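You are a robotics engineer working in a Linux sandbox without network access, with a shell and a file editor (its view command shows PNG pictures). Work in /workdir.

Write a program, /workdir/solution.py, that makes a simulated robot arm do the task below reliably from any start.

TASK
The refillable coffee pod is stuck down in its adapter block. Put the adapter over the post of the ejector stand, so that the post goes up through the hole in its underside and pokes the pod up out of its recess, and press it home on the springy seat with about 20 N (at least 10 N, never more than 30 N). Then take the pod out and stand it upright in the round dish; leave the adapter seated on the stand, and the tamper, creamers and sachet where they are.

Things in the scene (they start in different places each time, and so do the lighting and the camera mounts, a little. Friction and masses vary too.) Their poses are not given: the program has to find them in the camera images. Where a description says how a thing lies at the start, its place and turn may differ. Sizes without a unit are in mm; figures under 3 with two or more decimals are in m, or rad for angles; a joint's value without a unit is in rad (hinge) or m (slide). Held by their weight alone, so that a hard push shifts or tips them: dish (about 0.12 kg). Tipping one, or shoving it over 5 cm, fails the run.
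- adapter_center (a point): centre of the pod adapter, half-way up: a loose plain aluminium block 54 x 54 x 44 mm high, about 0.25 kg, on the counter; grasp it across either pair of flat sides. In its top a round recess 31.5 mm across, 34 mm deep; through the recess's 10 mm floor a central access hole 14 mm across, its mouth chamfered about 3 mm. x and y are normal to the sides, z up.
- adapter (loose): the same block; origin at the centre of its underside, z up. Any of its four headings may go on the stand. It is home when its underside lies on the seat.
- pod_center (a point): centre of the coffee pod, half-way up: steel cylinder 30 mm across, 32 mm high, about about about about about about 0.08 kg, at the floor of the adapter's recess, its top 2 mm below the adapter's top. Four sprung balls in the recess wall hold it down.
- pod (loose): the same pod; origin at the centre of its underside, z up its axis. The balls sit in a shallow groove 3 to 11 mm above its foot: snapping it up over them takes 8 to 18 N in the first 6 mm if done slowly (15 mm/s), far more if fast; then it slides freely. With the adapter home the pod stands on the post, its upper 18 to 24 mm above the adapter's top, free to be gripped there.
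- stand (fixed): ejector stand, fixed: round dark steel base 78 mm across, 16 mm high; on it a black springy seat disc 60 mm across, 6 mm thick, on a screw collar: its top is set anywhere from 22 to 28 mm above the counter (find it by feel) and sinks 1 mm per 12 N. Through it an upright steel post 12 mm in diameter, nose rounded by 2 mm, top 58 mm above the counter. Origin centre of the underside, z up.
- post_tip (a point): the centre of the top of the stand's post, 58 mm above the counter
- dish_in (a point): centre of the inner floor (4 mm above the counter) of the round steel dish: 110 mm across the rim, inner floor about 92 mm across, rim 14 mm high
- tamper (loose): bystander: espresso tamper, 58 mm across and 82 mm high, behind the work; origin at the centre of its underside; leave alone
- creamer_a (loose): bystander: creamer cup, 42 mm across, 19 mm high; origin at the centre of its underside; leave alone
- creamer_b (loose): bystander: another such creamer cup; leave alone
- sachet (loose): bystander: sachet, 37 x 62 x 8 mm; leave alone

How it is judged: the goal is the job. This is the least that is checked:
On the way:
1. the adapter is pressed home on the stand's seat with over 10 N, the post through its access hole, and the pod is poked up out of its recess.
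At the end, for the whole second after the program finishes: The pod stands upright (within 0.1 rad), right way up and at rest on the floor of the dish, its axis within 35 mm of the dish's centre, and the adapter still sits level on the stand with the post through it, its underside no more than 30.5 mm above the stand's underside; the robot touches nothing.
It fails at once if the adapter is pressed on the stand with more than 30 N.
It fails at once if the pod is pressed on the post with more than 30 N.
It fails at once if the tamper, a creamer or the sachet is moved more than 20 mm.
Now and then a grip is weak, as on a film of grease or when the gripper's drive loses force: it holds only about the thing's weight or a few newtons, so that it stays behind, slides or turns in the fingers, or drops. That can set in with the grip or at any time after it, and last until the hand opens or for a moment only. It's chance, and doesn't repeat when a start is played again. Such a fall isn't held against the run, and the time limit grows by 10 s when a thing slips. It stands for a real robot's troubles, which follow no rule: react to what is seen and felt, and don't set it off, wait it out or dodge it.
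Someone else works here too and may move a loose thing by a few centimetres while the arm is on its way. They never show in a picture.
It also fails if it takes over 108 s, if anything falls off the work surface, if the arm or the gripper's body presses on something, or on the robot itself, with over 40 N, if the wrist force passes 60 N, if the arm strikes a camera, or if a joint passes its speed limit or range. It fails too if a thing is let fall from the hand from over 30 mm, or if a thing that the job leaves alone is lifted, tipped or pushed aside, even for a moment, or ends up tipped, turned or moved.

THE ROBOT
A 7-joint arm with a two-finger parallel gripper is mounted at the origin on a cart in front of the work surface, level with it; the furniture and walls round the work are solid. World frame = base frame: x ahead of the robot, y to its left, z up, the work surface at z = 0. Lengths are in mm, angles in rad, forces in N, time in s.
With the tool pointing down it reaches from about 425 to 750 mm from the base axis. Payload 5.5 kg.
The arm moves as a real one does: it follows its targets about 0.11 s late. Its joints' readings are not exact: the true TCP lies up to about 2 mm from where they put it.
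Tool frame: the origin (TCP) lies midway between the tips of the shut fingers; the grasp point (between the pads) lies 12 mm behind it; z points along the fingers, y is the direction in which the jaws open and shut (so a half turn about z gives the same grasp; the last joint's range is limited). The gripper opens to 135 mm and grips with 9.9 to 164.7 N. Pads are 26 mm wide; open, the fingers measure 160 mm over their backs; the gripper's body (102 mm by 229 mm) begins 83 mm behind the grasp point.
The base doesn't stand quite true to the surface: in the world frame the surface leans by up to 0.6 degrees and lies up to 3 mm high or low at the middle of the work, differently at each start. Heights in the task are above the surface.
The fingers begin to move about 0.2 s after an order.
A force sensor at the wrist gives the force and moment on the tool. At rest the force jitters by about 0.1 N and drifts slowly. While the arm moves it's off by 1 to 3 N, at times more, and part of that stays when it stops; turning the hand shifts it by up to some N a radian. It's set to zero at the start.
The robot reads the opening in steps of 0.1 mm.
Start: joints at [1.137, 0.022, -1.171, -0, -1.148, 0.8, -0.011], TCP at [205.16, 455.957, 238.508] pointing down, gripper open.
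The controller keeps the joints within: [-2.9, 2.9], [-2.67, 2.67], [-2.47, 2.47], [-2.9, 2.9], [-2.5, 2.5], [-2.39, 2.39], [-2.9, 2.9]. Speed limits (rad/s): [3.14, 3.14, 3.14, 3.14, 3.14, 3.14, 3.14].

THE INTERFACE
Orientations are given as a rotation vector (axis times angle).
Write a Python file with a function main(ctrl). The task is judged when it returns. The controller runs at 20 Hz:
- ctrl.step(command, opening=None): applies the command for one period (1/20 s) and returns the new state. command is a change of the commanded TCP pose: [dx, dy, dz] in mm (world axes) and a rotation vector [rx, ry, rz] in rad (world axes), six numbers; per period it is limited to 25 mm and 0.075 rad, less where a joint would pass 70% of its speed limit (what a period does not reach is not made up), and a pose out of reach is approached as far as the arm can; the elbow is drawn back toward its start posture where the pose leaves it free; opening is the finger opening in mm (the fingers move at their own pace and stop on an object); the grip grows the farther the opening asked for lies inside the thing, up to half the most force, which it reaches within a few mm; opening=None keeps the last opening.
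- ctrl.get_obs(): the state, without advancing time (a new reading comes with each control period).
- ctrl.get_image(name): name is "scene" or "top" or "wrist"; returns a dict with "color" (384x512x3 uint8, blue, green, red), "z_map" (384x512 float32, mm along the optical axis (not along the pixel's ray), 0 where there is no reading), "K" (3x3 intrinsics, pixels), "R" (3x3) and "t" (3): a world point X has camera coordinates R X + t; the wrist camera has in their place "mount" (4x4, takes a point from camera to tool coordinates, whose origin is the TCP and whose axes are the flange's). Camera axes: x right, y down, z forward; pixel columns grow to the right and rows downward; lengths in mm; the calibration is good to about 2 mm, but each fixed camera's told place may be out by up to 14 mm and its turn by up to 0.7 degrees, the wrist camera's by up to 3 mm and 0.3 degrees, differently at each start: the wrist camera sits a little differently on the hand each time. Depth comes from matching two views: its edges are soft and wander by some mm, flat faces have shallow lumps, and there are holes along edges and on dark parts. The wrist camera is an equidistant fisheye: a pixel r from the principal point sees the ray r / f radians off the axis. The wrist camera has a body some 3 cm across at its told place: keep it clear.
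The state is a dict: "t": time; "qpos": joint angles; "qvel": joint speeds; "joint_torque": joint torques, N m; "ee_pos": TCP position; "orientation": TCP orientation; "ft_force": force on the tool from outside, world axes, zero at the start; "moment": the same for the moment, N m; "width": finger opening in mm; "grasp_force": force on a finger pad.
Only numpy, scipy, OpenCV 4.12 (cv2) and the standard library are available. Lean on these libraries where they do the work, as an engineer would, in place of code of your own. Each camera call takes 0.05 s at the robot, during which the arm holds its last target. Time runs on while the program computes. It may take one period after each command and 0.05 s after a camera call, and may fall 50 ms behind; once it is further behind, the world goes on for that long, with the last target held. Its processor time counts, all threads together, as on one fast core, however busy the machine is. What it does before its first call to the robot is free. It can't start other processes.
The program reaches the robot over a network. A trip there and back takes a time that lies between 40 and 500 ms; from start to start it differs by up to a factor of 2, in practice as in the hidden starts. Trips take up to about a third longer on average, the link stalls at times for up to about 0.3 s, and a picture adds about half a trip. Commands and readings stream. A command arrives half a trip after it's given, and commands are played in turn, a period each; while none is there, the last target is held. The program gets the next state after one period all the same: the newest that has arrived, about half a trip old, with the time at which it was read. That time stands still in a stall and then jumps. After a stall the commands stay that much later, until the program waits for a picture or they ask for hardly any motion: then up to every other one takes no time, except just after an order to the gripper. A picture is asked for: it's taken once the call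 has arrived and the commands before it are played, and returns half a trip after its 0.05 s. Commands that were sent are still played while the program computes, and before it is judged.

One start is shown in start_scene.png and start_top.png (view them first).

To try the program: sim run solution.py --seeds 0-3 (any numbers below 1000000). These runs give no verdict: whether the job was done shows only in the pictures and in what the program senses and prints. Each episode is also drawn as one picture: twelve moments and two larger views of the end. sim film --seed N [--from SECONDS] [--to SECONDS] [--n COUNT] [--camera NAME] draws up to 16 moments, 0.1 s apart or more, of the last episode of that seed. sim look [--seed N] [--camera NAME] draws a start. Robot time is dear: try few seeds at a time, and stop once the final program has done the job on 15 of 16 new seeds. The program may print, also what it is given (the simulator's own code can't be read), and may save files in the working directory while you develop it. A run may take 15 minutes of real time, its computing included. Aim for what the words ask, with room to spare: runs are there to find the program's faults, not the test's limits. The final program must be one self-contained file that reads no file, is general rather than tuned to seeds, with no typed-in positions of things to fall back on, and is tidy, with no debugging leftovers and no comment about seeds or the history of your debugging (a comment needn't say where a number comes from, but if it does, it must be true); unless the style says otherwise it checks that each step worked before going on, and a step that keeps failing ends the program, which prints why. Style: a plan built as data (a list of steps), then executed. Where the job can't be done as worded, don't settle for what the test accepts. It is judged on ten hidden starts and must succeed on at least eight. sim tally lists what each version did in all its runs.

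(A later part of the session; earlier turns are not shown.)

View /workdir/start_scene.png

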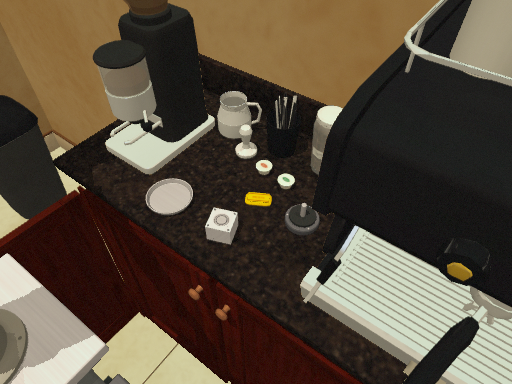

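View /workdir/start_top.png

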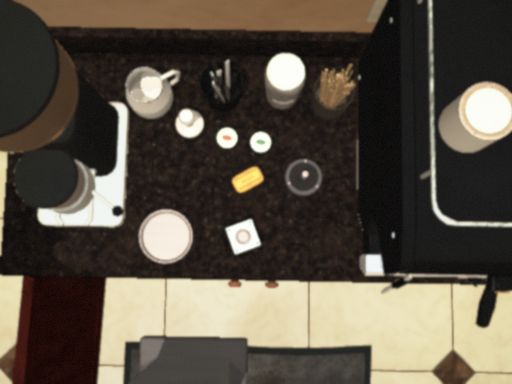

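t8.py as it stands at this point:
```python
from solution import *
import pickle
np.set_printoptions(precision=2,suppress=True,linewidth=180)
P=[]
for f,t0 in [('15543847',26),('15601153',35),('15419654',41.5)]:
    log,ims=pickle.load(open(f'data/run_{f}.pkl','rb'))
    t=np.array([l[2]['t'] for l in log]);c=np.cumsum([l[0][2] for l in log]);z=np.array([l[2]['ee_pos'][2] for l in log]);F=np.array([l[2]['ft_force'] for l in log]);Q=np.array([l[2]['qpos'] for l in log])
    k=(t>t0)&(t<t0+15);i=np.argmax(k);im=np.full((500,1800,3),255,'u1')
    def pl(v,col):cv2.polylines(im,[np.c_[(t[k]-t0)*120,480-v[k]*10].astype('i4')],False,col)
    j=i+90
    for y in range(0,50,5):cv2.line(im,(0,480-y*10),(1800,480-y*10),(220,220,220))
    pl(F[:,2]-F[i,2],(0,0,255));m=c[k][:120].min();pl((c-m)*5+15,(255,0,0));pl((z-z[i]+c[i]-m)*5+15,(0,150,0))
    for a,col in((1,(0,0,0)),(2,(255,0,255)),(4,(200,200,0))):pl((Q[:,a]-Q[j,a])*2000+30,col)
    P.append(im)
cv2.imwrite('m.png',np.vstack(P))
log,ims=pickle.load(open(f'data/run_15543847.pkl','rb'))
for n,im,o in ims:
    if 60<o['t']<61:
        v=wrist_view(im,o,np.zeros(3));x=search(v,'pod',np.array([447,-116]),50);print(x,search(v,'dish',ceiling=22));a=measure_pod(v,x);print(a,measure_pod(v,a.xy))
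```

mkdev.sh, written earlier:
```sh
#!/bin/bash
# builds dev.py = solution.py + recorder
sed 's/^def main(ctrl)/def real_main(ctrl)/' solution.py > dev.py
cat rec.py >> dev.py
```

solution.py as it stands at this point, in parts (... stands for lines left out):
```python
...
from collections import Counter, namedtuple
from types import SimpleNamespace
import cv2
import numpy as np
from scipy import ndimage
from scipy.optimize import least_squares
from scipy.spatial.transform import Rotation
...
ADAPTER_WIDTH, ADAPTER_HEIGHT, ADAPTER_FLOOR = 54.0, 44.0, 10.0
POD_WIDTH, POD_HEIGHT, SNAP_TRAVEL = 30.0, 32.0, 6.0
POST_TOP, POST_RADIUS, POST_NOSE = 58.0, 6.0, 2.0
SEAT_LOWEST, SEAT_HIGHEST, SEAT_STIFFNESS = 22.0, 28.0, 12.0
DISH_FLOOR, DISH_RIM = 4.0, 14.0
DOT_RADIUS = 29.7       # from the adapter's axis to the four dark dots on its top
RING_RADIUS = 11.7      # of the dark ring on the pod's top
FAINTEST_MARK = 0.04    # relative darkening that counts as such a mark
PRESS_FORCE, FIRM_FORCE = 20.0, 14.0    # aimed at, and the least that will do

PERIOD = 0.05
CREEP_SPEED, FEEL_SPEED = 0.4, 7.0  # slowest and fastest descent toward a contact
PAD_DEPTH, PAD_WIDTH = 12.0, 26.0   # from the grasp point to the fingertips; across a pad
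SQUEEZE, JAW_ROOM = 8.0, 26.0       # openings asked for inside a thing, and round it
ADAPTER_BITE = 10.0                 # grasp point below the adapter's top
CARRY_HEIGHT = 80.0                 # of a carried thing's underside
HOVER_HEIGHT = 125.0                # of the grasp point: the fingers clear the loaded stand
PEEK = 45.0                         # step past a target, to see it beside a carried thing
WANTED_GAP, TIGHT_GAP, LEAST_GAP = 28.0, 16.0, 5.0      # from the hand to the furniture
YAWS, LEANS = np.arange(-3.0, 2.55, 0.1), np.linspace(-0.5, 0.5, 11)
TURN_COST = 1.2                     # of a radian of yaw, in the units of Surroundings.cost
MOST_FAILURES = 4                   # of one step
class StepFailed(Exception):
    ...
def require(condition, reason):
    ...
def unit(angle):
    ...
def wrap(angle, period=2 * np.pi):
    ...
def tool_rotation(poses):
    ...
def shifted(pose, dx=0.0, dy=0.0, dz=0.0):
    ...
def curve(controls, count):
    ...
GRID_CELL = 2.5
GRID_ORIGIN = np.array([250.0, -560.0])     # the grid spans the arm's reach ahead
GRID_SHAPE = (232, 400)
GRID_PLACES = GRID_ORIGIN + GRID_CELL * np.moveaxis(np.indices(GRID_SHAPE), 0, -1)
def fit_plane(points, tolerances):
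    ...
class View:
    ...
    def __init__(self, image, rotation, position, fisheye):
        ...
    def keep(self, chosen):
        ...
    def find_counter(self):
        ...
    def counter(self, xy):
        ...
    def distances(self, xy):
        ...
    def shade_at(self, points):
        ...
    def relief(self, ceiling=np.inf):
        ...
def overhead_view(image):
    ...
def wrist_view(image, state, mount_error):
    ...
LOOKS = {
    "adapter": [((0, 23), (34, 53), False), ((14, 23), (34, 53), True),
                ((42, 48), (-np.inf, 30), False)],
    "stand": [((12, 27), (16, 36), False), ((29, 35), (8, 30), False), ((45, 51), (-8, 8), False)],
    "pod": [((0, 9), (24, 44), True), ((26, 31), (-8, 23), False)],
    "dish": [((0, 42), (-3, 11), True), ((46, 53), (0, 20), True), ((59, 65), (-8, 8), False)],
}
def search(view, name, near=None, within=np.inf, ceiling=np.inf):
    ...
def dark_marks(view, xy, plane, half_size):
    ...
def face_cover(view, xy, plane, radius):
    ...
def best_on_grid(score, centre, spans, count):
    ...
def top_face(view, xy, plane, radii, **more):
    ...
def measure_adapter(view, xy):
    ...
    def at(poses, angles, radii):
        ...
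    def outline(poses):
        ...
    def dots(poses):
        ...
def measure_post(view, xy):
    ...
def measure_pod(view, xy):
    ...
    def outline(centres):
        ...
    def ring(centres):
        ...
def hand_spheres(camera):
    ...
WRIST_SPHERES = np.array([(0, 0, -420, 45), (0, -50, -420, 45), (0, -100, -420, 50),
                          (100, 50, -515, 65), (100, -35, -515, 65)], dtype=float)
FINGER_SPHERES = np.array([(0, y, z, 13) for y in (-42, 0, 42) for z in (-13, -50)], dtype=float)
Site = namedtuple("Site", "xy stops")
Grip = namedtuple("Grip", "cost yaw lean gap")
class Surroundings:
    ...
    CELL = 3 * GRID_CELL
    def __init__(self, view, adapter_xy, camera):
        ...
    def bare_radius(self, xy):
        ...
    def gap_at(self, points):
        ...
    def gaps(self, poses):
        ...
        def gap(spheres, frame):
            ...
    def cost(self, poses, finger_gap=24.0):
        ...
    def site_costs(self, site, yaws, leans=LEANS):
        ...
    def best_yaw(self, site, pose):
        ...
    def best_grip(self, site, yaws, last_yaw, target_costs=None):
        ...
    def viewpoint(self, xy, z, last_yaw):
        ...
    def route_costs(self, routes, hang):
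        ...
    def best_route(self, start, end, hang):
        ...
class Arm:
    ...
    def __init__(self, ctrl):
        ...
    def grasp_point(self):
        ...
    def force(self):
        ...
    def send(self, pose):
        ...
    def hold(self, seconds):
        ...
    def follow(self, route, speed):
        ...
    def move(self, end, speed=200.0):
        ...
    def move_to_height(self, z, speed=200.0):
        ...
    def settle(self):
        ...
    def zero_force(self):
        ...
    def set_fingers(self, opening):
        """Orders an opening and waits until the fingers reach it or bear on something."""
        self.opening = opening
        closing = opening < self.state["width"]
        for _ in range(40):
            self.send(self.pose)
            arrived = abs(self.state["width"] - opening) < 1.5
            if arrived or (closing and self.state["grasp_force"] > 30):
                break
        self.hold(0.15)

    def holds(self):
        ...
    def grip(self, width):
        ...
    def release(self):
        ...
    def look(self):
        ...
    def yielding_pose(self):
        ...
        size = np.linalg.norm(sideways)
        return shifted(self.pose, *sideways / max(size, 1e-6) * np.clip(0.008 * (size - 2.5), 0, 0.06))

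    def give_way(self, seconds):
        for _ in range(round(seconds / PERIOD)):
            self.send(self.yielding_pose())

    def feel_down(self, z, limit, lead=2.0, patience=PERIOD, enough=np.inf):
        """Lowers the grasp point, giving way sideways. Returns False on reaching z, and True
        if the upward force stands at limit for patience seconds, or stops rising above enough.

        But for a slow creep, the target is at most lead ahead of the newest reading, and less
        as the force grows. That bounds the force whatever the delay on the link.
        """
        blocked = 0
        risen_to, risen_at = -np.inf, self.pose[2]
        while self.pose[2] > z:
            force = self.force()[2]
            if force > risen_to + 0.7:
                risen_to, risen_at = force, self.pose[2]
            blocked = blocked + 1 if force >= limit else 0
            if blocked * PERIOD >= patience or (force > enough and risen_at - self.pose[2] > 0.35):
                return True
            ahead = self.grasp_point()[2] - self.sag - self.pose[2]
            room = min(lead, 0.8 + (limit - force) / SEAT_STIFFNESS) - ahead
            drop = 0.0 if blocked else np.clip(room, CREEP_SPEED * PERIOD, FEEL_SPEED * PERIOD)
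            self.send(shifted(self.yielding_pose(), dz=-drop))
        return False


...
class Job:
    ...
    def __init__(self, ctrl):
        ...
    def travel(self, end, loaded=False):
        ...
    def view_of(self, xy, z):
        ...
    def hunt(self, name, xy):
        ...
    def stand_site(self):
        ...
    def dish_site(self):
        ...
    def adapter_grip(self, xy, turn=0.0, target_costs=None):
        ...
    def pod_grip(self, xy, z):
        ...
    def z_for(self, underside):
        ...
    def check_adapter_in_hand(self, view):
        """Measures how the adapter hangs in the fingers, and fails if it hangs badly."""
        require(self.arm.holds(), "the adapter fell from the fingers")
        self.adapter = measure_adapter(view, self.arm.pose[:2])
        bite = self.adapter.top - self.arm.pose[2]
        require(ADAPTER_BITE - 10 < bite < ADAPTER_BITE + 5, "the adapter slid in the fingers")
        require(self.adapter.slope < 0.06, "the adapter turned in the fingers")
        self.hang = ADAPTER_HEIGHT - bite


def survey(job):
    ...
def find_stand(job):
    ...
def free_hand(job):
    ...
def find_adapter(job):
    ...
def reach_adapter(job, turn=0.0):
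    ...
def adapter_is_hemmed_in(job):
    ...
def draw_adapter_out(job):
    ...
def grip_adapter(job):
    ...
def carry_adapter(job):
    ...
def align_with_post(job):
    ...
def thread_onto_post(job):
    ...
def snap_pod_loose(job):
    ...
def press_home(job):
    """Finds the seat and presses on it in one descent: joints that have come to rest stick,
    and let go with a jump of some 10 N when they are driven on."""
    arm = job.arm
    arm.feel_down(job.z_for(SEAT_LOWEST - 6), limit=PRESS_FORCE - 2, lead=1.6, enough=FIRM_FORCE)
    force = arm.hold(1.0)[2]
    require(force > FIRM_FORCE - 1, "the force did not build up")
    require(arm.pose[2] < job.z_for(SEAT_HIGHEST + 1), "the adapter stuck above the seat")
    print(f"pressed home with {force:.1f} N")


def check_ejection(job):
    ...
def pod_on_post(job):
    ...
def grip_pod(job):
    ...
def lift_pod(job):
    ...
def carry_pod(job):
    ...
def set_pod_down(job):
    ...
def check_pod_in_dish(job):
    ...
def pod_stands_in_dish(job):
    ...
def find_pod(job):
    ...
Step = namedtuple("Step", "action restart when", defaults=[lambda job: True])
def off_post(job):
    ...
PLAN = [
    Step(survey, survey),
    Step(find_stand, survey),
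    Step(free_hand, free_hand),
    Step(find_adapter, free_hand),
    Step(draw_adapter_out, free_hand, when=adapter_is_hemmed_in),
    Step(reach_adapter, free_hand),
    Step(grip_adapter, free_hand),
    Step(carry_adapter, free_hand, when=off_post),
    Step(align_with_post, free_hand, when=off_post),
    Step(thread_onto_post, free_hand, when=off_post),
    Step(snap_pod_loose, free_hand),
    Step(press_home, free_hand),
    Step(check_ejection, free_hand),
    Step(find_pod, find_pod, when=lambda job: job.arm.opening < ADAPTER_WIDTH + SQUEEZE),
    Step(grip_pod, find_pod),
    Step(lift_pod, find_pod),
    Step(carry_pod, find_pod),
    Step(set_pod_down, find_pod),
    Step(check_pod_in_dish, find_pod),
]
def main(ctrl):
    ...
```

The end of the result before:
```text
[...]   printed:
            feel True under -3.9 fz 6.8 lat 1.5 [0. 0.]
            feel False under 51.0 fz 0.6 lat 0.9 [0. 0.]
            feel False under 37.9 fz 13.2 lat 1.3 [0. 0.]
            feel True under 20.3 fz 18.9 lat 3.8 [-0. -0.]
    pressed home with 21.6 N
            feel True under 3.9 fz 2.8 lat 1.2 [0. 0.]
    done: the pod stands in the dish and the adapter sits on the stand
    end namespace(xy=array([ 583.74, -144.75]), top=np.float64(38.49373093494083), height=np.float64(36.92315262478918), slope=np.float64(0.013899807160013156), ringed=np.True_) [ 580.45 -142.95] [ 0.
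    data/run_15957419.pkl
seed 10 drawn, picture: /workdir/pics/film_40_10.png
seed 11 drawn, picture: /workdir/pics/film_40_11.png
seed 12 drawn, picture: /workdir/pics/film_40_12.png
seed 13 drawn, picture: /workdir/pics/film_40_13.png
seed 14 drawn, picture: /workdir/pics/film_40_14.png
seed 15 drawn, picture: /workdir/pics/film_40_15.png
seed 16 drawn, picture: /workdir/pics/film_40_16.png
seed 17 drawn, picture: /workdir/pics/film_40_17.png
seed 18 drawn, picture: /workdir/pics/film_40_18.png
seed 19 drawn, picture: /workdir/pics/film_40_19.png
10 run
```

```bash
cd /workdir; cat > t8.py <<'E'
from solution import *
import pickle
np.set_printoptions(precision=2,suppress=True,linewidth=180)
for f in ['15765026','15957419']:
    log,ims=pickle.load(open(f'data/run_{f}.pkl','rb'))
    t=np.array([l[2]['t'] for l in log]);c=np.cumsum([l[0][2] for l in log]);z=np.array([l[2]['ee_pos'][2] for l in log]);F=np.array([l[2]['ft_force'][2] for l in log])
    j=F.argmax();i=np.argmax((F>F[j]-8)&(t>t[j]-2.5));print(f)
    for k in range(i-16,i+16):print('%.2f %.2f %.2f %.1f'%(t[k],c[k]-c[i],z[k]-z[i],F[k]-F[i-30]),end=' | ')
    print()
for f in ['15601153','15855002','15870855','15873651','15535912']:
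    log,ims=pickle.load(open(f'data/run_{f}.pkl','rb'));print(f);last=None
    for a,w,o in log:
        cur=(round(o['grasp_force']/20),w)
        if cur!=last: print('   %.2f z %.1f order %s width %.1f grip %.1f'%(o['t'],o['ee_pos'][2],w,o['width'],o['grasp_force']))
        last=cur
E
python3 t8.py | head -120; sim film --seed 14 --from 10.5 --to 14 --n 8 --camera wrist
```

```text
15765026
24.63 3.96 3.88 -0.4 | 24.68 3.61 3.60 -0.3 | 24.72 3.26 3.30 -0.5 | 24.77 2.91 2.96 -0.3 | 24.82 2.56 2.54 -0.3 | 24.88 2.21 2.18 -0.4 | 24.91 1.86 1.96 -0.5 | 24.96 1.51 1.62 0.9 | 25.00 1.16 1.43 3.1 | 25.05 0.81 1.26 5.4 | 25.12 0.46 1.00 8.4 | 25.17 0.11 0.79 10.9 | 25.23 0.06 0.56 13.6 | 25.27 0.04 0.41 15.4 | 25.30 0.02 0.30 16.6 | 25.35 0.00 0.14 18.6 | 25.39 0.00 0.00 20.1 | 25.44 0.00 -0.18 22.2 | 25.52 0.00 -0.42 25.0 | 25.58 0.00 -0.50 25.9 | 25.63 0.00 -0.53 26.4 | 25.68 0.00 -0.55 26.5 | 25.73 0.00 -0.55 26.6 | 25.78 0.00 -0.57 26.7 | 25.83 0.00 -0.56 26.8 | 25.86 0.00 -0.57 26.9 | 25.91 0.00 -0.57 26.6 | 25.96 0.00 -0.57 27.0 | 26.02 0.00 -0.57 27.0 | 26.08 0.00 -0.58 26.8 | 26.13 0.00 -0.58 26.8 | 26.18 0.00 -0.58 27.2 | 
15957419
44.84 2.86 3.01 0.2 | 44.88 2.69 2.82 0.1 | 44.92 2.50 2.68 0.3 | 45.00 2.36 2.26 0.4 | 45.03 2.01 2.08 0.4 | 45.08 1.76 1.80 0.2 | 45.13 1.48 1.58 0.1 | 45.21 1.26 1.31 0.1 | 45.25 0.99 1.17 0.6 | 45.31 0.85 0.94 2.5 | 45.36 0.63 0.76 4.1 | 45.38 0.45 0.67 4.8 | 45.46 0.35 0.40 7.1 | 45.51 0.08 0.23 8.7 | 45.56 0.05 0.09 10.0 | 45.59 0.02 0.01 12.4 | 45.65 0.00 0.00 14.8 | 45.70 -0.02 -0.03 17.6 | 45.76 -0.02 -0.04 19.2 | 45.80 -0.02 -0.05 19.6 | 45.86 -0.02 -0.05 20.0 | 45.91 -0.02 -0.06 20.2 | 45.95 -0.02 -0.06 20.2 | 45.98 -0.02 -0.06 20.4 | 46.03 -0.02 -0.06 20.4 | 46.11 -0.02 -0.06 20.4 | 46.15 -0.02 -0.06 20.5 | 46.18 -0.02 -0.06 20.4 | 46.21 -0.02 -0.06 20.5 | 46.29 -0.02 -0.05 20.5 | 46.35 -0.02 -0.06 20.4 | 46.41 -0.02 -0.06 20.5 | 
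15601153
   1.05 z 238.0 order 80.0 width 135.2 grip 0.0
   11.66 z 19.8 order 46.0 width 80.0 grip 0.0
   12.26 z 19.3 order 46.0 width 53.7 grip 82.3
   12.42 z 19.3 order 46.0 width 53.8 grip 26.1
   12.46 z 19.3 order 46.0 width 54.0 grip 7.4
   14.20 z 100.0 order 80.0 width 46.0 grip 0.0
   21.98 z 19.7 order 46.0 width 80.0 grip 0.0
   22.52 z 19.2 order 46.0 width 53.7 grip 50.7
   22.57 z 19.2 order 46.0 width 53.7 grip 82.3
   44.60 z 41.1 order 80.0 width 53.7 grip 82.3
   45.00 z 41.0 order 80.0 width 55.1 grip 0.0
   48.42 z 119.3 order 56.0 width 80.0 grip 0.0
   50.05 z 69.9 order 22.0 width 56.0 grip 0.0
   50.68 z 69.9 order 22.0 width 28.8 grip 82.4
   60.98 z 15.4 order 56.0 width 28.8 grip 82.4
   61.37 z 15.4 order 56.0 width 29.7 grip 5.8
15855002
   0.84 z 238.0 order 80.0 width 135.2 grip 0.0
   11.03 z 24.4 order 46.0 width 80.0 grip 0.0
   11.54 z 24.2 order 46.0 width 53.7 grip 50.0
   11.59 z 24.2 order 46.0 width 53.6 grip 82.3
   11.80 z 24.2 order 46.0 width 54.0 grip 15.1
   12.30 z 48.6 order 46.0 width 49.6 grip 0.0
   13.41 z 106.5 order 80.0 width 46.0 grip 0.0
   20.55 z 24.6 order 46.0 width 80.0 grip 0.0
   21.10 z 24.1 order 46.0 width 53.6 grip 82.3
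   37.86 z 51.6 order 80.0 width 53.7 grip 82.3
   38.23 z 51.3 order 80.0 width 57.0 grip 0.0
   40.30 z 119.5 order 56.0 width 80.0 grip 0.0
   41.85 z 81.9 order 22.0 width 56.0 grip 0.0
   42.41 z 81.9 order 22.0 width 28.2 grip 82.4
   52.34 z 27.4 order 56.0 width 28.2 grip 82.3
   52.77 z 27.1 order 56.0 width 32.7 grip 0.0
15870855
   0.96 z 238.0 order 80.0 width 135.2 grip 0.0
   12.27 z 29.2 order 46.0 width 80.0 grip 0.0
   12.90 z 28.7 order 46.0 width 53.6 grip 82.3
   13.11 z 28.7 order 46.0 width 53.8 grip 39.4
   13.68 z 51.9 order 46.0 width 49.2 grip 0.0
   14.76 z 106.5 order 80.0 width 46.0 grip 0.0
   21.89 z 29.1 order 46.0 width 80.0 grip 0.0
   22.51 z 28.7 order 46.0 width 53.6 grip 82.3
   42.50 z 53.2 order 80.0 width 53.6 grip 82.4
   42.89 z 53.1 order 80.0 width 54.4 grip 0.0
   45.10 z 120.2 order 56.0 width 80.0 grip 0.0
   46.56 z 84.9 order 22.0 width 56.0 grip 0.0
   47.12 z 84.9 order 22.0 width 28.6 grip 68.0
   47.36 z 84.9 order 22.0 width 28.1 grip 82.4
   57.08 z 32.0 order 56.0 width 28.1 grip 82.4
   57.56 z 31.6 order 56.0 width 32.5 grip 0.0
15873651
   1.05 z 238.0 order 80.0 width 135.2 grip 0.0
   12.99 z 27.7 order 46.0 width 80.0 grip 0.0
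   13.62 z 27.3 order 46.0 width 53.7 grip 82.3
   32.45 z 51.2 order 80.0 width 53.6 grip 82.3
   32.85 z 51.2 order 80.0 width 54.4 grip 0.0
   35.74 z 120.1 order 56.0 width 80.0 grip 0.0
   37.12 z 83.0 order 22.0 width 56.0 grip 0.0
   37.88 z 82.8 order 22.0 width 28.4 grip 82.4
   37.99 z 82.8 order 22.0 width 29.5 grip 10.8
   38.03 z 82.8 order 22.0 width 29.7 grip 4.1
   39.90 z 108.2 order 56.0 width 22.1 grip 0.0
   46.96 z 82.8 order 22.0 width 56.0 grip 0.0
   47.57 z 82.8 order 22.0 width 28.4 grip 82.4
   47.72 z 82.8 order 22.0 width 28.5 grip 61.7
   47.83 z 82.8 order 22.0 width 29.9 grip 2.2
   48.66 z 85.2 order 22.0 width 28.4 grip 82.9
   59.58 z 32.1 order 56.0 width 28.1 grip 82.3
   60.03 z 31.7 order 56.0 width 32.6 grip 0.0
15535912
   1.12 z 238.0 order 80.0 width 135.2 grip 0.0
   14.12 z 23.5 order 46.0 width 80.0 grip 0.0
   14.68 z 23.0 order 46.0 width 53.7 grip 50.6
   14.73 z 22.9 order 46.0 width 53.7 grip 82.4
   14.93 z 22.9 order 46.0 width 53.7 grip 61.3
   31.64 z 64.1 order 80.0 width 53.7 grip 57.7
   32.08 z 64.1 order 80.0 width 54.0 grip 6.8
   39.42 z 73.9 order 46.0 width 80.0 grip 0.0
   40.04 z 73.9 order 46.0 width 53.7 grip 48.0
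   40.09 z 73.9 order 46.0 width 53.7 grip 82.3
   47.27 z 48.8 order 80.0 width 53.7 grip 82.3
   47.70 z 48.7 order 80.0 width 55.1 grip 0.0
   51.08 z 119.9 order 56.0 width 80.0 grip 0.0
   52.72 z 78.7 order 22.0 width 56.0 grip 0.0
   53.31 z 78.2 order 22.0 width 29.5 grip 15.0
   53.36 z 78.2 order 22.0 width 28.8 grip 82.3
   63.85 z 23.0 order 56.0 width 28.8 grip 82.3
   64.24 z 22.9 order 56.0 width 29.0 grip 30.4
   64.29 z 22.4 order 56.0 width 34.4 grip 0.0
picture: /workdir/pics/part_0_14.png
```

```bash
cd /workdir; python3 - <<'E'
s=open('solution.py').read()
s=s.replace('CREEP_SPEED, FEEL_SPEED = 0.4, 7.0  # slowest and fastest descent toward a contact','CREEP_SPEED = 0.4                   # slowest descent toward a contact\nSOUND_GRIP = 30.0                   # pad force below which a grip counts as weak')
s=s.replace('limit, lead=2.0, patience','limit, speed=4.5, lead=2.0, patience').replace('FEEL_SPEED * PERIOD','speed * PERIOD')
s=s.replace('''    arm.feel_down(job.z_for(SEAT_LOWEST - 6), limit=PRESS_FORCE - 2, lead=1.6, enough=FIRM_FORCE)
''','''    arm.feel_down(job.z_for(SEAT_LOWEST - 6), limit=PRESS_FORCE - 2, speed=2.5, lead=1.4,
                  enough=FIRM_FORCE)
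''')
s=s.replace('self.state["grasp_force"] > 30','self.state["grasp_force"] > SOUND_GRIP')
s=s.replace('''        self.adapter = measure_adapter(view, self.arm.pose[:2])
''','''        require(self.arm.state["grasp_force"] > SOUND_GRIP, "the grip on the adapter is weak")
        self.adapter = measure_adapter(view, self.arm.pose[:2])
''')
open('solution.py','w').write(s)
E
cat > inj.py <<'E'

# fault injection: open the fingers a little part-way along a loaded route
_fo=Arm.follow;_done=set()
def _inj(arm,route,speed):
    kind='pod' if arm.opening<30 else 'adapter'
    if len(route)>2 and arm.gripping and kind not in _done and kind in KINDS:
        _done.add(kind);st=arm.ctrl.step;n=[0];at=int(arm.state['qpos'][0]*1e5)%22+2;print('INJECT',kind,at)
        def step(a,w=None):
            n[0]+=1
            return st(a,w+SQUEEZE+0.6 if at<=n[0]<at+10 else w)
        arm.ctrl.step=step;_fo(arm,route,speed);arm.ctrl.step=st
    else:_fo(arm,route,speed)
Arm.follow=_inj
KINDS=('pod','adapter')
E
./mkdev.sh; cat dev.py inj.py > devinj.py; sim run devinj.py --seeds 20-24 > o.txt; grep -v "  go " o.txt | cut -c1-200
```

```text
seed 20: ran (100.37 s, 0.56 s of it while the program computed)
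  peaks (forces smoothed over 0.04 s; joint_speed as a share of its limit): {'wrist_N': 20.34, 'joint_speed': 0.48}; upsets: ['dish was moved 26 mm at 3.6 s']
  printed:
      0.0 s  survey
      0.0 s  find_stand
      5.4 s  free_hand
      5.4 s  find_adapter
      7.7 s  reach_adapter
     12.3 s  grip_adapter
     13.1 s  carry_adapter
    INJECT adapter 12
     16.4 s  align_with_post
    align_with_post failed: the adapter fell from the fingers
     17.8 s  free_hand
     19.0 s  find_adapter
     22.0 s  reach_adapter
     26.4 s  grip_adapter
     27.3 s  carry_adapter
     30.0 s  align_with_post
     33.7 s  thread_onto_post
            feel False under 50.9 fz 0.7 lat 1.0 [0. 0.]
     36.8 s  snap_pod_loose
            feel False under 37.9 fz 12.1 lat 2.6 [-0.  0.]
    snap_pod_loose failed: the adapter slid in the fingers
     42.0 s  free_hand
     43.4 s  find_adapter
     46.3 s  reach_adapter
     50.9 s  grip_adapter
     52.3 s  snap_pod_loose
            feel False under 37.8 fz 9.0 lat 7.5 [-0.32  0.12]
     55.3 s  press_home
            feel True under 21.6 fz 18.1 lat 5.2 [-0.38  0.07]
    pressed home with 19.4 N
     63.9 s  check_ejection
     67.6 s  grip_pod
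     70.4 s  lift_pod
     71.7 s  carry_pod
    INJECT pod 15
    carry_pod failed: the pod fell from the fingers
     74.4 s  find_pod
    find_pod failed: no end of the pod is in view
     82.2 s  find_pod
    find_pod failed: no end of the pod is in view
     87.8 s  find_pod
    find_pod failed: no end of the pod is in view
     93.3 s  find_pod
    find_pod failed: no end of the pod is in view
    giving up, as find_pod keeps failing
    end namespace(xy=array([ 429.89, -217.53]), top=np.float64(30.479305512833825), height=np.float64(28.57983878016774), slope=np.float64(0.06817637114107471), ringed=np.False_) [ 480.38 -134.02] [0.
    data/run_16173834.pkl
seed 21: stopped at 108.01 s: out of time (108.01 s, 1.06 s of it while the program computed)
  peaks (forces smoothed over 0.04 s; joint_speed as a share of its limit): {'wrist_N': 14.63, 'joint_speed': 0.38}
  printed:
      0.0 s  survey
      0.0 s  find_stand
      5.1 s  free_hand
      5.1 s  find_adapter
      7.1 s  draw_adapter_out
      7.1 s  reach_adapter
     13.1 s  grip_adapter
     13.8 s  carry_adapter
    INJECT adapter 14
     16.9 s  align_with_post
    align_with_post failed: the adapter fell from the fingers
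     17.8 s  free_hand
     18.9 s  find_adapter
     22.5 s  reach_adapter
     26.0 s  grip_adapter
     26.8 s  carry_adapter
     29.8 s  align_with_post
     32.3 s  thread_onto_post
            feel True under 55.1 fz 15.6 lat 3.0 [-0.03  0.03]
    thread_onto_post failed: the post did not enter the hole
     36.7 s  free_hand
            feel True under 0.4 fz 4.3 lat 1.6 [0. 0.]
     47.7 s  find_adapter
     49.4 s  reach_adapter
     53.0 s  grip_adapter
     53.8 s  carry_adapter
     57.1 s  align_with_post
     59.7 s  thread_onto_post
            feel True under 54.8 fz 18.1 lat 2.0 [0. 0.]
    thread_onto_post failed: the post did not enter the hole
     64.1 s  free_hand
            feel True under 0.0 fz 11.0 lat 1.7 [0. 0.]
     75.1 s  find_adapter
     76.7 s  reach_adapter
     80.1 s  grip_adapter
     80.8 s  carry_adapter
     83.8 s  align_with_post
     86.6 s  thread_onto_post
            feel True under 54.9 fz 14.4 lat 1.8 [0. 0.]
    thread_onto_post failed: the post did not enter the hole
     91.1 s  free_hand
            feel True under 0.1 fz 4.4 lat 1.0 [0. 0.]
    102.0 s  find_adapter
    103.8 s  reach_adapter
    107.4 s  grip_adapter
seed 22: ran (79.53 s, 0.68 s of it while the program computed)
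  peaks (forces smoothed over 0.04 s; joint_speed as a share of its limit): {'wrist_N': 19.4, 'joint_speed': 0.42}
  printed:
      0.0 s  survey
      0.0 s  find_stand
      5.5 s  free_hand
      5.5 s  find_adapter
      7.7 s  reach_adapter
     11.6 s  grip_adapter
     12.5 s  carry_adapter
    INJECT adapter 5
     16.9 s  align_with_post
    align_with_post failed: the adapter fell from the fingers
     18.2 s  free_hand
     19.5 s  find_adapter
     21.6 s  reach_adapter
     25.7 s  grip_adapter
     26.5 s  carry_adapter
     32.3 s  align_with_post
     35.4 s  thread_onto_post
            feel False under 50.9 fz 0.7 lat 0.9 [0. 0.]
     37.6 s  snap_pod_loose
            feel False under 37.9 fz 13.3 lat 2.6 [-0.  0.]
     41.2 s  press_home
            feel True under 21.1 fz 19.1 lat 3.7 [-0.01  0.01]
    pressed home with 22.6 N
     48.9 s  check_ejection
     52.2 s  grip_pod
     55.1 s  lift_pod
     56.5 s  carry_pod
    INJECT pod 13
    carry_pod failed: the pod fell from the fingers
     59.4 s  find_pod
    find_pod failed: no end of the pod is in view
     65.7 s  find_pod
    find_pod failed: no end of the pod is in view
     71.0 s  find_pod
    find_pod failed: no end of the pod is in view
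     74.1 s  find_pod
    find_pod failed: no end of the pod is in view
    giving up, as find_pod keeps failing
    end namespace(xy=array([ 494.09, -165.28]), top=np.float64(27.307772981765858), height=np.float64(28.451877908031836), slope=np.float64(0.14073485969967195), ringed=np.False_) [ 611.24 -102.37] [0
    data/run_16149966.pkl
seed 23: ran (65.3 s, 0.76 s of it while the program computed)
  peaks (forces smoothed over 0.04 s; joint_speed as a share of its limit): {'wrist_N': 11.26, 'joint_speed': 0.42}; upsets: ['dish was moved 27 mm at 3.6 s']
  printed:
      0.0 s  survey
      0.0 s  find_stand
      5.3 s  free_hand
      5.3 s  find_adapter
      7.7 s  reach_adapter
     11.2 s  grip_adapter
     11.9 s  carry_adapter
    INJECT adapter 18
     15.6 s  align_with_post
    align_with_post failed: the adapter fell from the fingers
     16.6 s  free_hand
     17.7 s  find_adapter
     19.3 s  reach_adapter
     22.7 s  grip_adapter
     23.5 s  carry_adapter
     26.6 s  align_with_post
     29.2 s  thread_onto_post
            feel False under 50.8 fz 1.6 lat 2.3 [0. 0.]
     32.2 s  snap_pod_loose
            feel False under 37.9 fz 14.3 lat 3.3 [0.02 0.05]
     36.2 s  press_home
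            feel True under 23.3 fz 16.3 lat 4.3 [0.1 0.2]
    pressed home with 15.9 N
     44.1 s  check_ejection
     46.9 s  grip_pod
     50.7 s  lift_pod
     52.2 s  carry_pod
    INJECT pod 13
    carry_pod failed: the pod fell from the fingers
     56.0 s  find_pod
    find_pod failed: no end of the pod is in view
     60.0 s  find_pod
    find_pod failed: no end of the pod is in view
     61.3 s  find_pod
    find_pod failed: no end of the pod is in view
     62.5 s  find_pod
    find_pod failed: no end of the pod is in view
    giving up, as find_pod keeps failing
    end namespace(xy=array([646.44, -36.8 ]), top=np.float64(96.65852192341714), height=np.float64(90.81605560029625), slope=np.float64(0.004068694901277332), ringed=np.True_) [ 519.76 -253.22] [0.   
    data/run_16132480.pkl
seed 24: ran (89.93 s, 0.82 s of it while the program computed)
  peaks (forces smoothed over 0.04 s; joint_speed as a share of its limit): {'wrist_N': 20.92, 'joint_speed': 0.35}; upsets: ['dish was moved 35 mm at 3.6 s']
  printed:
      0.0 s  survey
      0.0 s  find_stand
      5.4 s  free_hand
      5.4 s  find_adapter
      7.3 s  reach_adapter
     11.2 s  grip_adapter
     12.0 s  carry_adapter
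    INJECT adapter 20
     15.5 s  align_with_post
    align_with_post failed: the adapter fell from the fingers
     17.0 s  free_hand
     18.2 s  find_adapter
     21.5 s  reach_adapter
     26.4 s  grip_adapter
     27.2 s  carry_adapter
     30.2 s  align_with_post
     33.4 s  thread_onto_post
            feel False under 51.0 fz 8.9 lat 1.7 [0. 0.]
     36.9 s  snap_pod_loose
            feel False under 37.8 fz 9.8 lat 2.8 [-0. -0.]
    snap_pod_loose failed: the adapter slid in the fingers
     41.0 s  free_hand
     42.3 s  find_adapter
     45.1 s  reach_adapter
     49.8 s  grip_adapter
     51.1 s  snap_pod_loose
            feel False under 37.9 fz 11.6 lat 8.3 [-0.65 -0.21]
     54.3 s  press_home
            feel True under 20.5 fz 18.1 lat 5.2 [-0.59  0.1 ]
    pressed home with 19.2 N
     64.0 s  check_ejection
     67.2 s  grip_pod
     69.8 s  lift_pod
     71.3 s  carry_pod
    INJECT pod 5
    carry_pod failed: the pod fell from the fingers
     74.5 s  find_pod
    find_pod failed: no end of the pod is in view
     79.8 s  find_pod
    find_pod failed: no end of the pod is in view
     83.6 s  find_pod
    find_pod failed: no end of the pod is in view
     86.8 s  find_pod
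    find_pod failed: no end of the pod is in view
    giving up, as find_pod keeps failing
    end namespace(xy=array([ 486.5 , -272.67]), top=np.float64(28.842897906753436), height=np.float64(28.944715289171917), slope=np.float64(0.06358080318840455), ringed=np.False_) [ 569.03 -109.34] [ 
    data/run_16288630.pkl
seed 20 drawn, picture: /workdir/pics/film_45_20.png
seed 21 drawn, picture: /workdir/pics/film_45_21.png
seed 22 drawn, picture: /workdir/pics/film_45_22.png
seed 23 drawn, picture: /workdir/pics/film_45_23.png
seed 24 drawn, picture: /workdir/pics/film_45_24.png
5 run
```

```bash
cd /workdir; grep -A60 "^seed 21" o.txt | grep " go " | cut -c1-150; ls -t data/run_* | head -6; sim film --seed 21 --from 15 --to 37 --n 12 --camera wrist; python3 - <<'E'
import pickle,cv2,numpy as np
T=[]
for f,ts in [('16173834',(36,42,76,80)),('16149966',(60,63)),('16132480',(56,59)),('16288630',(31,40,76,78.5))]:
    log,ims=pickle.load(open(f'data/run_{f}.pkl','rb'))
    for t in ts:
        n,im,o=min(ims[2:],key=lambda i:abs(i[2]['t']-t));c=im['color'].copy();cv2.putText(c,'%s %.1f'%(f,o['t']),(5,20),0,.6,(0,255,0));T.append(c)
cv2.imwrite('m.png',np.vstack([np.hstack(T[i:i+4]) for i in (0,4,8)]))
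E
```

View /workdir/m.png

View /workdir/pics/part_0_21.png

```text
            go [ 657.59 -125.17  200.      0.4     0.  ] gap 30 fing 41 r 430-669 tw 0.6 zmax 250 lean -0.01..0.01
            go [ 667.47 -180.29  160.      0.8     0.  ] gap 66 fing 23 r 669-691 tw 1.1 zmax 200 lean 0.00..0.00
            go [ 665.91 -240.72   86.2     1.93    0.5 ] gap 10 fing 9 r 580-696 tw 2.0 zmax 160 lean 0.00..0.50
            go [ 581.78 -112.17  116.51    2.3     0.5 ] gap 23 fing 9 r 453-600 tw 2.2 zmax 117 lean 0.50..0.50
            go [615.31 -91.04 160.     0.6    0.  ] gap 23 fing 47 r 453-632 tw 2.2 zmax 160 lean 0.00..0.50
            go [ 483.99 -187.61   87.61    0.21    0.  ] gap 60 fing 52 r 519-622 tw 0.7 zmax 160 lean 0.00..0.00
            go [ 655.86 -136.79  116.2     0.2     0.  ] gap 36 fing 35 r 518-670 tw 0.6 zmax 119 lean -0.00..0.00
            go [ 483.27 -185.46  116.14    0.21    0.  ] gap 70 fing 53 r 517-631 tw 0.6 zmax 117 lean -0.00..0.00
            go [ 522.81 -176.76  160.      0.2     0.  ] gap 84 fing 93 r 518-552 tw 0.6 zmax 160 lean 0.00..0.00
            go [ 482.37 -184.79   87.71    0.19    0.  ] gap 72 fing 53 r 517-552 tw 0.6 zmax 160 lean 0.00..0.00
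            go [ 656.17 -136.82  116.17    0.2     0.  ] gap 35 fing 35 r 496-670 tw 0.6 zmax 117 lean -0.00..0.00
            go [ 483.09 -184.07  116.13    0.22    0.  ] gap 70 fing 53 r 517-630 tw 0.6 zmax 117 lean -0.01..0.00
            go [ 522.48 -176.37  160.      0.2     0.  ] gap 85 fing 93 r 517-551 tw 0.6 zmax 160 lean 0.00..0.00
            go [ 482.68 -183.75   87.79    0.21    0.  ] gap 73 fing 53 r 516-551 tw 0.6 zmax 160 lean 0.00..0.00
            go [ 656.48 -137.87  116.16    0.2     0.  ] gap 35 fing 36 r 516-671 tw 0.6 zmax 118 lean -0.00..0.00
            go [ 482.68 -183.75  116.08    0.22    0.  ] gap 70 fing 53 r 516-630 tw 0.6 zmax 117 lean -0.00..0.00
data/run_16288630.pkl
data/run_16173834.pkl
data/run_16149966.pkl
data/run_16132480.pkl
data/run_15957419.pkl
data/run_15915766.pkl
picture: /workdir/pics/part_1_21.png
```

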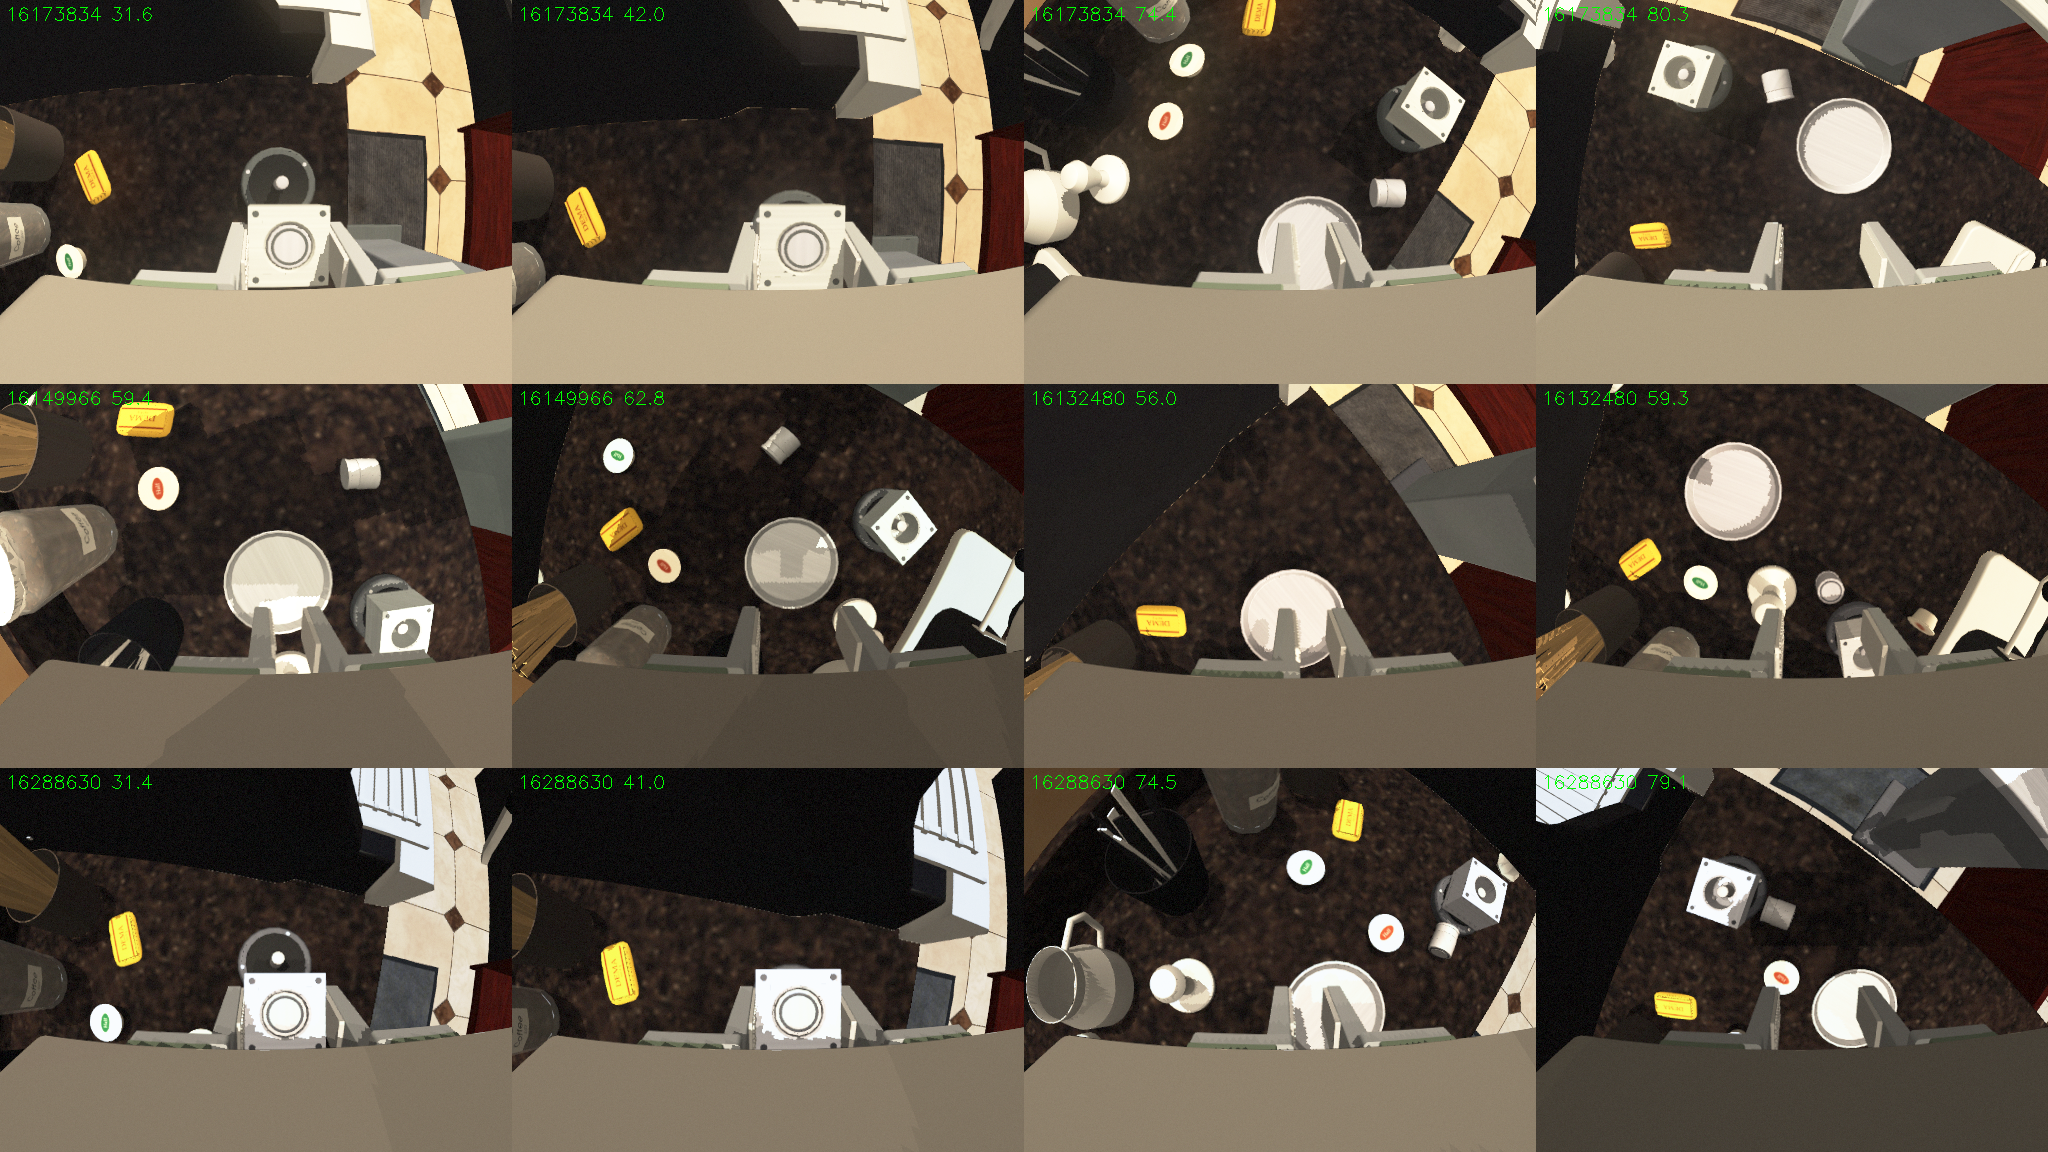

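```text
The path /workdir/pics/part_0_21.png does not exist. Please provide a valid path.
```

```bash
cd /workdir; cat > t9.py <<'E'
from solution import *
import pickle
np.set_printoptions(precision=2,suppress=True,linewidth=180)
for f,t0,t1 in [('16173834',26.5,42.2),('16288630',26.5,41.2),('15535912',14.5,31.7)]:
    log,ims=pickle.load(open(f'data/run_{f}.pkl','rb'));print(f)
    for a,w,o in log[::8]:
        if t0<o['t']<t1: print('  %.1f z %.1f w %.1f g %.0f'%(o['t'],o['ee_pos'][2],o['width'],o['grasp_force']),o['ft_force'])
    for n,im,o in ims[2:]:
        if t0<o['t']<t1:
            v=wrist_view(im,o,np.zeros(3));R=Rotation.from_rotvec(o['orientation']);g=o['ee_pos']-R.apply([0,0,12]);a=measure_adapter(v,g[:2]);print(o['t'],R.apply([0,0,1]),a.xy-g[:2],a.top-g[2],a.slope)
E
python3 t9.py
```

View /workdir/pics/part_1_21.png

```text
16173834
  26.7 z 25.9 w 80.0 g 0 [-0.86  0.5  -1.35]
  27.1 z 25.4 w 53.7 g 82 [ 0.29 -1.42  2.9 ]
  27.6 z 25.4 w 53.7 g 82 [-2.04  0.47  3.29]
  27.9 z 34.8 w 53.6 g 82 [-1.45  0.73 -7.42]
  28.3 z 89.9 w 53.6 g 82 [-0.23  0.62 -5.24]
  29.2 z 105.8 w 53.6 g 82 [-1.1   1.3  -5.92]
  29.7 z 106.2 w 53.6 g 82 [-1.1   0.78 -6.04]
  30.0 z 108.7 w 53.6 g 82 [ 0.09 -2.65 -4.92]
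  30.5 z 109.2 w 53.6 g 82 [-3.48 -1.35 -6.12]
  30.9 z 106.3 w 53.6 g 82 [-2.93 -0.69 -5.63]
  31.7 z 105.8 w 53.6 g 82 [-2.91 -0.64 -6.02]
  32.1 z 105.7 w 53.6 g 82 [-2.64  0.53 -6.23]
  32.6 z 95.4 w 53.6 g 82 [-2.41 -1.36 -6.07]
  33.0 z 89.4 w 53.6 g 82 [-3.27 -0.65 -7.33]
  33.4 z 86.7 w 53.6 g 82 [-2.56 -0.33 -5.83]
  33.8 z 86.3 w 53.6 g 82 [-2.65 -0.57 -6.09]
  34.1 z 86.1 w 53.6 g 82 [-2.47 -0.82 -6.08]
  34.5 z 85.0 w 53.6 g 82 [-2.78 -0.64 -6.25]
  35.0 z 83.8 w 53.6 g 82 [-2.86 -0.91 -6.28]
  35.3 z 82.3 w 53.6 g 82 [-2.77 -0.74 -5.85]
  35.8 z 81.5 w 53.6 g 82 [-2.31 -0.42 -5.54]
  36.2 z 79.5 w 53.6 g 82 [-2.5  -0.53 -6.28]
  36.6 z 78.4 w 53.6 g 82 [-2.63 -0.54 -6.27]
  37.0 z 76.9 w 53.6 g 82 [-3.04  0.09 -6.29]
  37.4 z 75.6 w 53.6 g 82 [-2.8  -0.45 -6.05]
  37.8 z 73.9 w 53.6 g 82 [-2.88 -0.28 -5.95]
  38.2 z 72.7 w 53.7 g 82 [-4.06  0.4   2.46]
  38.6 z 71.5 w 53.7 g 82 [-4.31  0.28  5.35]
  38.9 z 70.7 w 53.7 g 82 [-4.62  0.07  5.47]
  39.4 z 69.8 w 53.7 g 82 [-4.79 -0.59  5.15]
  39.7 z 68.9 w 53.7 g 82 [-5.24 -0.26  5.33]
  40.2 z 67.9 w 53.7 g 82 [-4.45 -0.4   5.5 ]
  40.6 z 66.9 w 53.7 g 82 [-4.32 -0.26  5.35]
  40.9 z 66.2 w 53.7 g 82 [-4.3  -0.26  5.82]
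  41.3 z 65.1 w 53.7 g 82 [-4.64 -0.39  5.81]
29.1583 [-0.07 -0.28 -0.96] [-0.96  0.  ] 9.693205767328891 0.0030519216140611613
31.6333 [ 0.01 -0.29 -0.96] [-0.97 -0.36] 9.711802695968231 0.0020657422138266796
41.975 [ 0.01 -0.29 -0.96] [-0.97 -0.68] 17.753921148167777 0.00217157828838377
16288630
  26.8 z 23.9 w 80.0 g 0 [-0.23 -0.66  0.23]
  27.3 z 23.8 w 53.7 g 53 [ 0.21 -0.37 -1.08]
  27.7 z 23.9 w 53.8 g 49 [ 0.53  0.16 -3.85]
  28.1 z 63.4 w 53.8 g 49 [ 0.   -0.82 -4.4 ]
  28.4 z 97.8 w 53.8 g 49 [-0.53 -0.36 -3.05]
  29.3 z 103.0 w 53.8 g 49 [-0.05 -0.13 -4.27]
  29.7 z 106.6 w 53.8 g 49 [-0.41 -2.07 -4.83]
  30.1 z 103.0 w 53.8 g 49 [-0.9  -0.01 -3.75]
  30.5 z 103.4 w 53.8 g 49 [ 0.53 -1.65 -3.9 ]
  30.9 z 102.7 w 53.8 g 49 [-0.17 -1.22 -4.21]
  31.7 z 102.7 w 53.8 g 49 [ 0.12 -1.09 -4.19]
  32.1 z 98.5 w 53.8 g 49 [-0.82 -0.86 -4.56]
  32.5 z 92.7 w 53.8 g 49 [-0.71 -0.9  -4.19]
  32.9 z 85.8 w 53.8 g 49 [-0.48 -1.02 -4.06]
  33.3 z 84.5 w 53.8 g 49 [-0.59 -0.8  -3.99]
  33.7 z 84.4 w 53.8 g 49 [-0.53 -0.94 -3.86]
  34.1 z 83.2 w 53.8 g 49 [-0.54 -0.73 -3.78]
  34.5 z 82.0 w 53.8 g 49 [ 0.15 -1.02 -3.98]
  34.9 z 81.3 w 53.8 g 49 [-0.83  0.16  3.58]
  35.3 z 80.5 w 53.8 g 49 [0.34 0.1  4.81]
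  35.7 z 78.9 w 53.8 g 49 [ 0.35 -0.87 -4.45]
  36.1 z 78.9 w 53.8 g 49 [ 0.12 -0.92 -3.93]
  36.5 z 77.4 w 53.8 g 49 [-0.13 -0.71 -4.19]
  36.9 z 76.1 w 53.8 g 49 [-0.02 -0.94 -4.47]
  37.3 z 74.4 w 53.8 g 49 [ 0.04 -1.15 -4.21]
  37.7 z 72.6 w 53.8 g 49 [-0.81 -1.49 -3.73]
  38.1 z 71.5 w 53.8 g 49 [-1.85 -1.19  3.56]
  38.5 z 70.0 w 53.8 g 49 [-1.51 -2.15  4.91]
  38.9 z 68.3 w 53.8 g 49 [-2.24 -2.31  5.25]
  39.3 z 66.8 w 53.8 g 49 [-1.4  -1.87  5.42]
  39.7 z 65.0 w 53.8 g 49 [-2.85 -1.85  5.11]
  40.1 z 63.5 w 53.8 g 49 [-1.38 -0.57  4.9 ]
  40.5 z 61.8 w 53.8 g 49 [-2.24 -1.43  4.98]
29.0917 [ 0.04 -0.39 -0.92] [ 1.32 -1.79] 9.677183179177803 0.004918829230235858
31.3833 [ 0.09 -0.38 -0.92] [ 1.43 -1.79] 9.635775105339306 0.007995314842850825
40.9833 [ 0.09 -0.38 -0.92] [ 1.89 -2.85] 18.57532551011201 0.008512106132637226
15535912
  14.6 z 23.1 w 62.9 g 0 [-3.06  2.   -1.84]
  15.0 z 23.0 w 53.7 g 58 [-1.58  1.87  0.61]
  15.4 z 36.3 w 53.7 g 58 [-3.76  2.34 -5.63]
  15.8 z 92.7 w 53.7 g 58 [-2.32  2.57 -5.2 ]
  16.2 z 107.1 w 53.7 g 58 [-2.68  2.33 -5.77]
  17.1 z 107.1 w 53.7 g 58 [-2.6   2.29 -5.81]
  17.4 z 110.6 w 53.7 g 58 [-2.49  1.63 -5.54]
  17.9 z 109.5 w 53.7 g 58 [-1.48  2.6  -5.7 ]
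  18.3 z 108.6 w 53.7 g 58 [-1.4   1.65 -5.65]
  18.7 z 111.1 w 53.7 g 58 [ 0.34  1.18 -5.98]
  19.1 z 110.8 w 53.7 g 58 [ 3.12 -0.85 -5.72]
  19.5 z 111.0 w 53.7 g 58 [-0.01 -1.41 -6.23]
  19.9 z 111.5 w 53.7 g 58 [ 0.58 -3.59 -5.71]
  20.3 z 112.9 w 53.7 g 58 [-3.2  -4.08 -3.93]
  20.7 z 112.3 w 53.7 g 58 [-3.11 -5.41 -5.57]
  21.1 z 111.3 w 53.7 g 58 [-3.49 -4.64 -5.18]
  21.5 z 110.1 w 53.7 g 58 [-5.32 -4.51 -5.  ]
  21.9 z 108.6 w 53.7 g 58 [-5.22 -4.06 -5.76]
  22.2 z 106.7 w 53.7 g 58 [-5.29 -4.12 -5.46]
  22.7 z 106.4 w 53.7 g 58 [-5.57 -3.84 -5.56]
  23.6 z 106.1 w 53.7 g 58 [-5.77 -3.95 -5.88]
  24.0 z 100.5 w 53.7 g 58 [-5.81 -3.42 -6.2 ]
  24.4 z 92.8 w 53.7 g 58 [-5.62 -4.4  -5.71]
  24.8 z 87.3 w 53.7 g 58 [-5.6  -4.25 -5.45]
  25.2 z 86.8 w 53.7 g 58 [-5.75 -4.29 -5.37]
  25.6 z 86.1 w 53.7 g 58 [-5.84 -4.31 -4.52]
  26.0 z 85.2 w 53.7 g 58 [-5.77 -4.23 -5.28]
  26.4 z 84.0 w 53.7 g 58 [-5.86 -3.99 -5.34]
  26.8 z 82.3 w 53.7 g 58 [-5.55 -4.02 -5.9 ]
  27.2 z 81.6 w 53.7 g 58 [-5.61 -3.96 -5.78]
  27.6 z 80.2 w 53.7 g 58 [-5.5 -4.3 -5.7]
  28.0 z 78.3 w 53.7 g 58 [-5.38 -4.56 -5.56]
  28.4 z 76.2 w 53.7 g 58 [-5.42 -4.24 -5.69]
  28.8 z 74.6 w 53.7 g 58 [-5.58 -4.28 -4.62]
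  29.2 z 72.9 w 53.7 g 58 [-6.31 -4.64  3.78]
  29.6 z 70.9 w 53.7 g 58 [-7.01 -4.9   4.06]
  30.0 z 69.2 w 53.7 g 58 [-6.81 -5.21  4.09]
  30.4 z 67.5 w 53.7 g 58 [-7.24 -5.26  3.91]
  30.8 z 65.6 w 53.7 g 58 [-7.33 -4.94  3.86]
  31.6 z 64.1 w 53.7 g 58 [-6.82 -5.04  3.63]
16.5917 [ 0.22 -0.42 -0.88] [ 0.71 -1.18] 10.671972612710334 0.00474091105515081
23.3 [ 0.15  0.45 -0.88] [0.47 1.18] 10.620731067506938 0.013207120594776403
31.5917 [ 0.15  0.45 -0.88] [0.22 1.68] 19.801929603345613 0.010785509202861162
```

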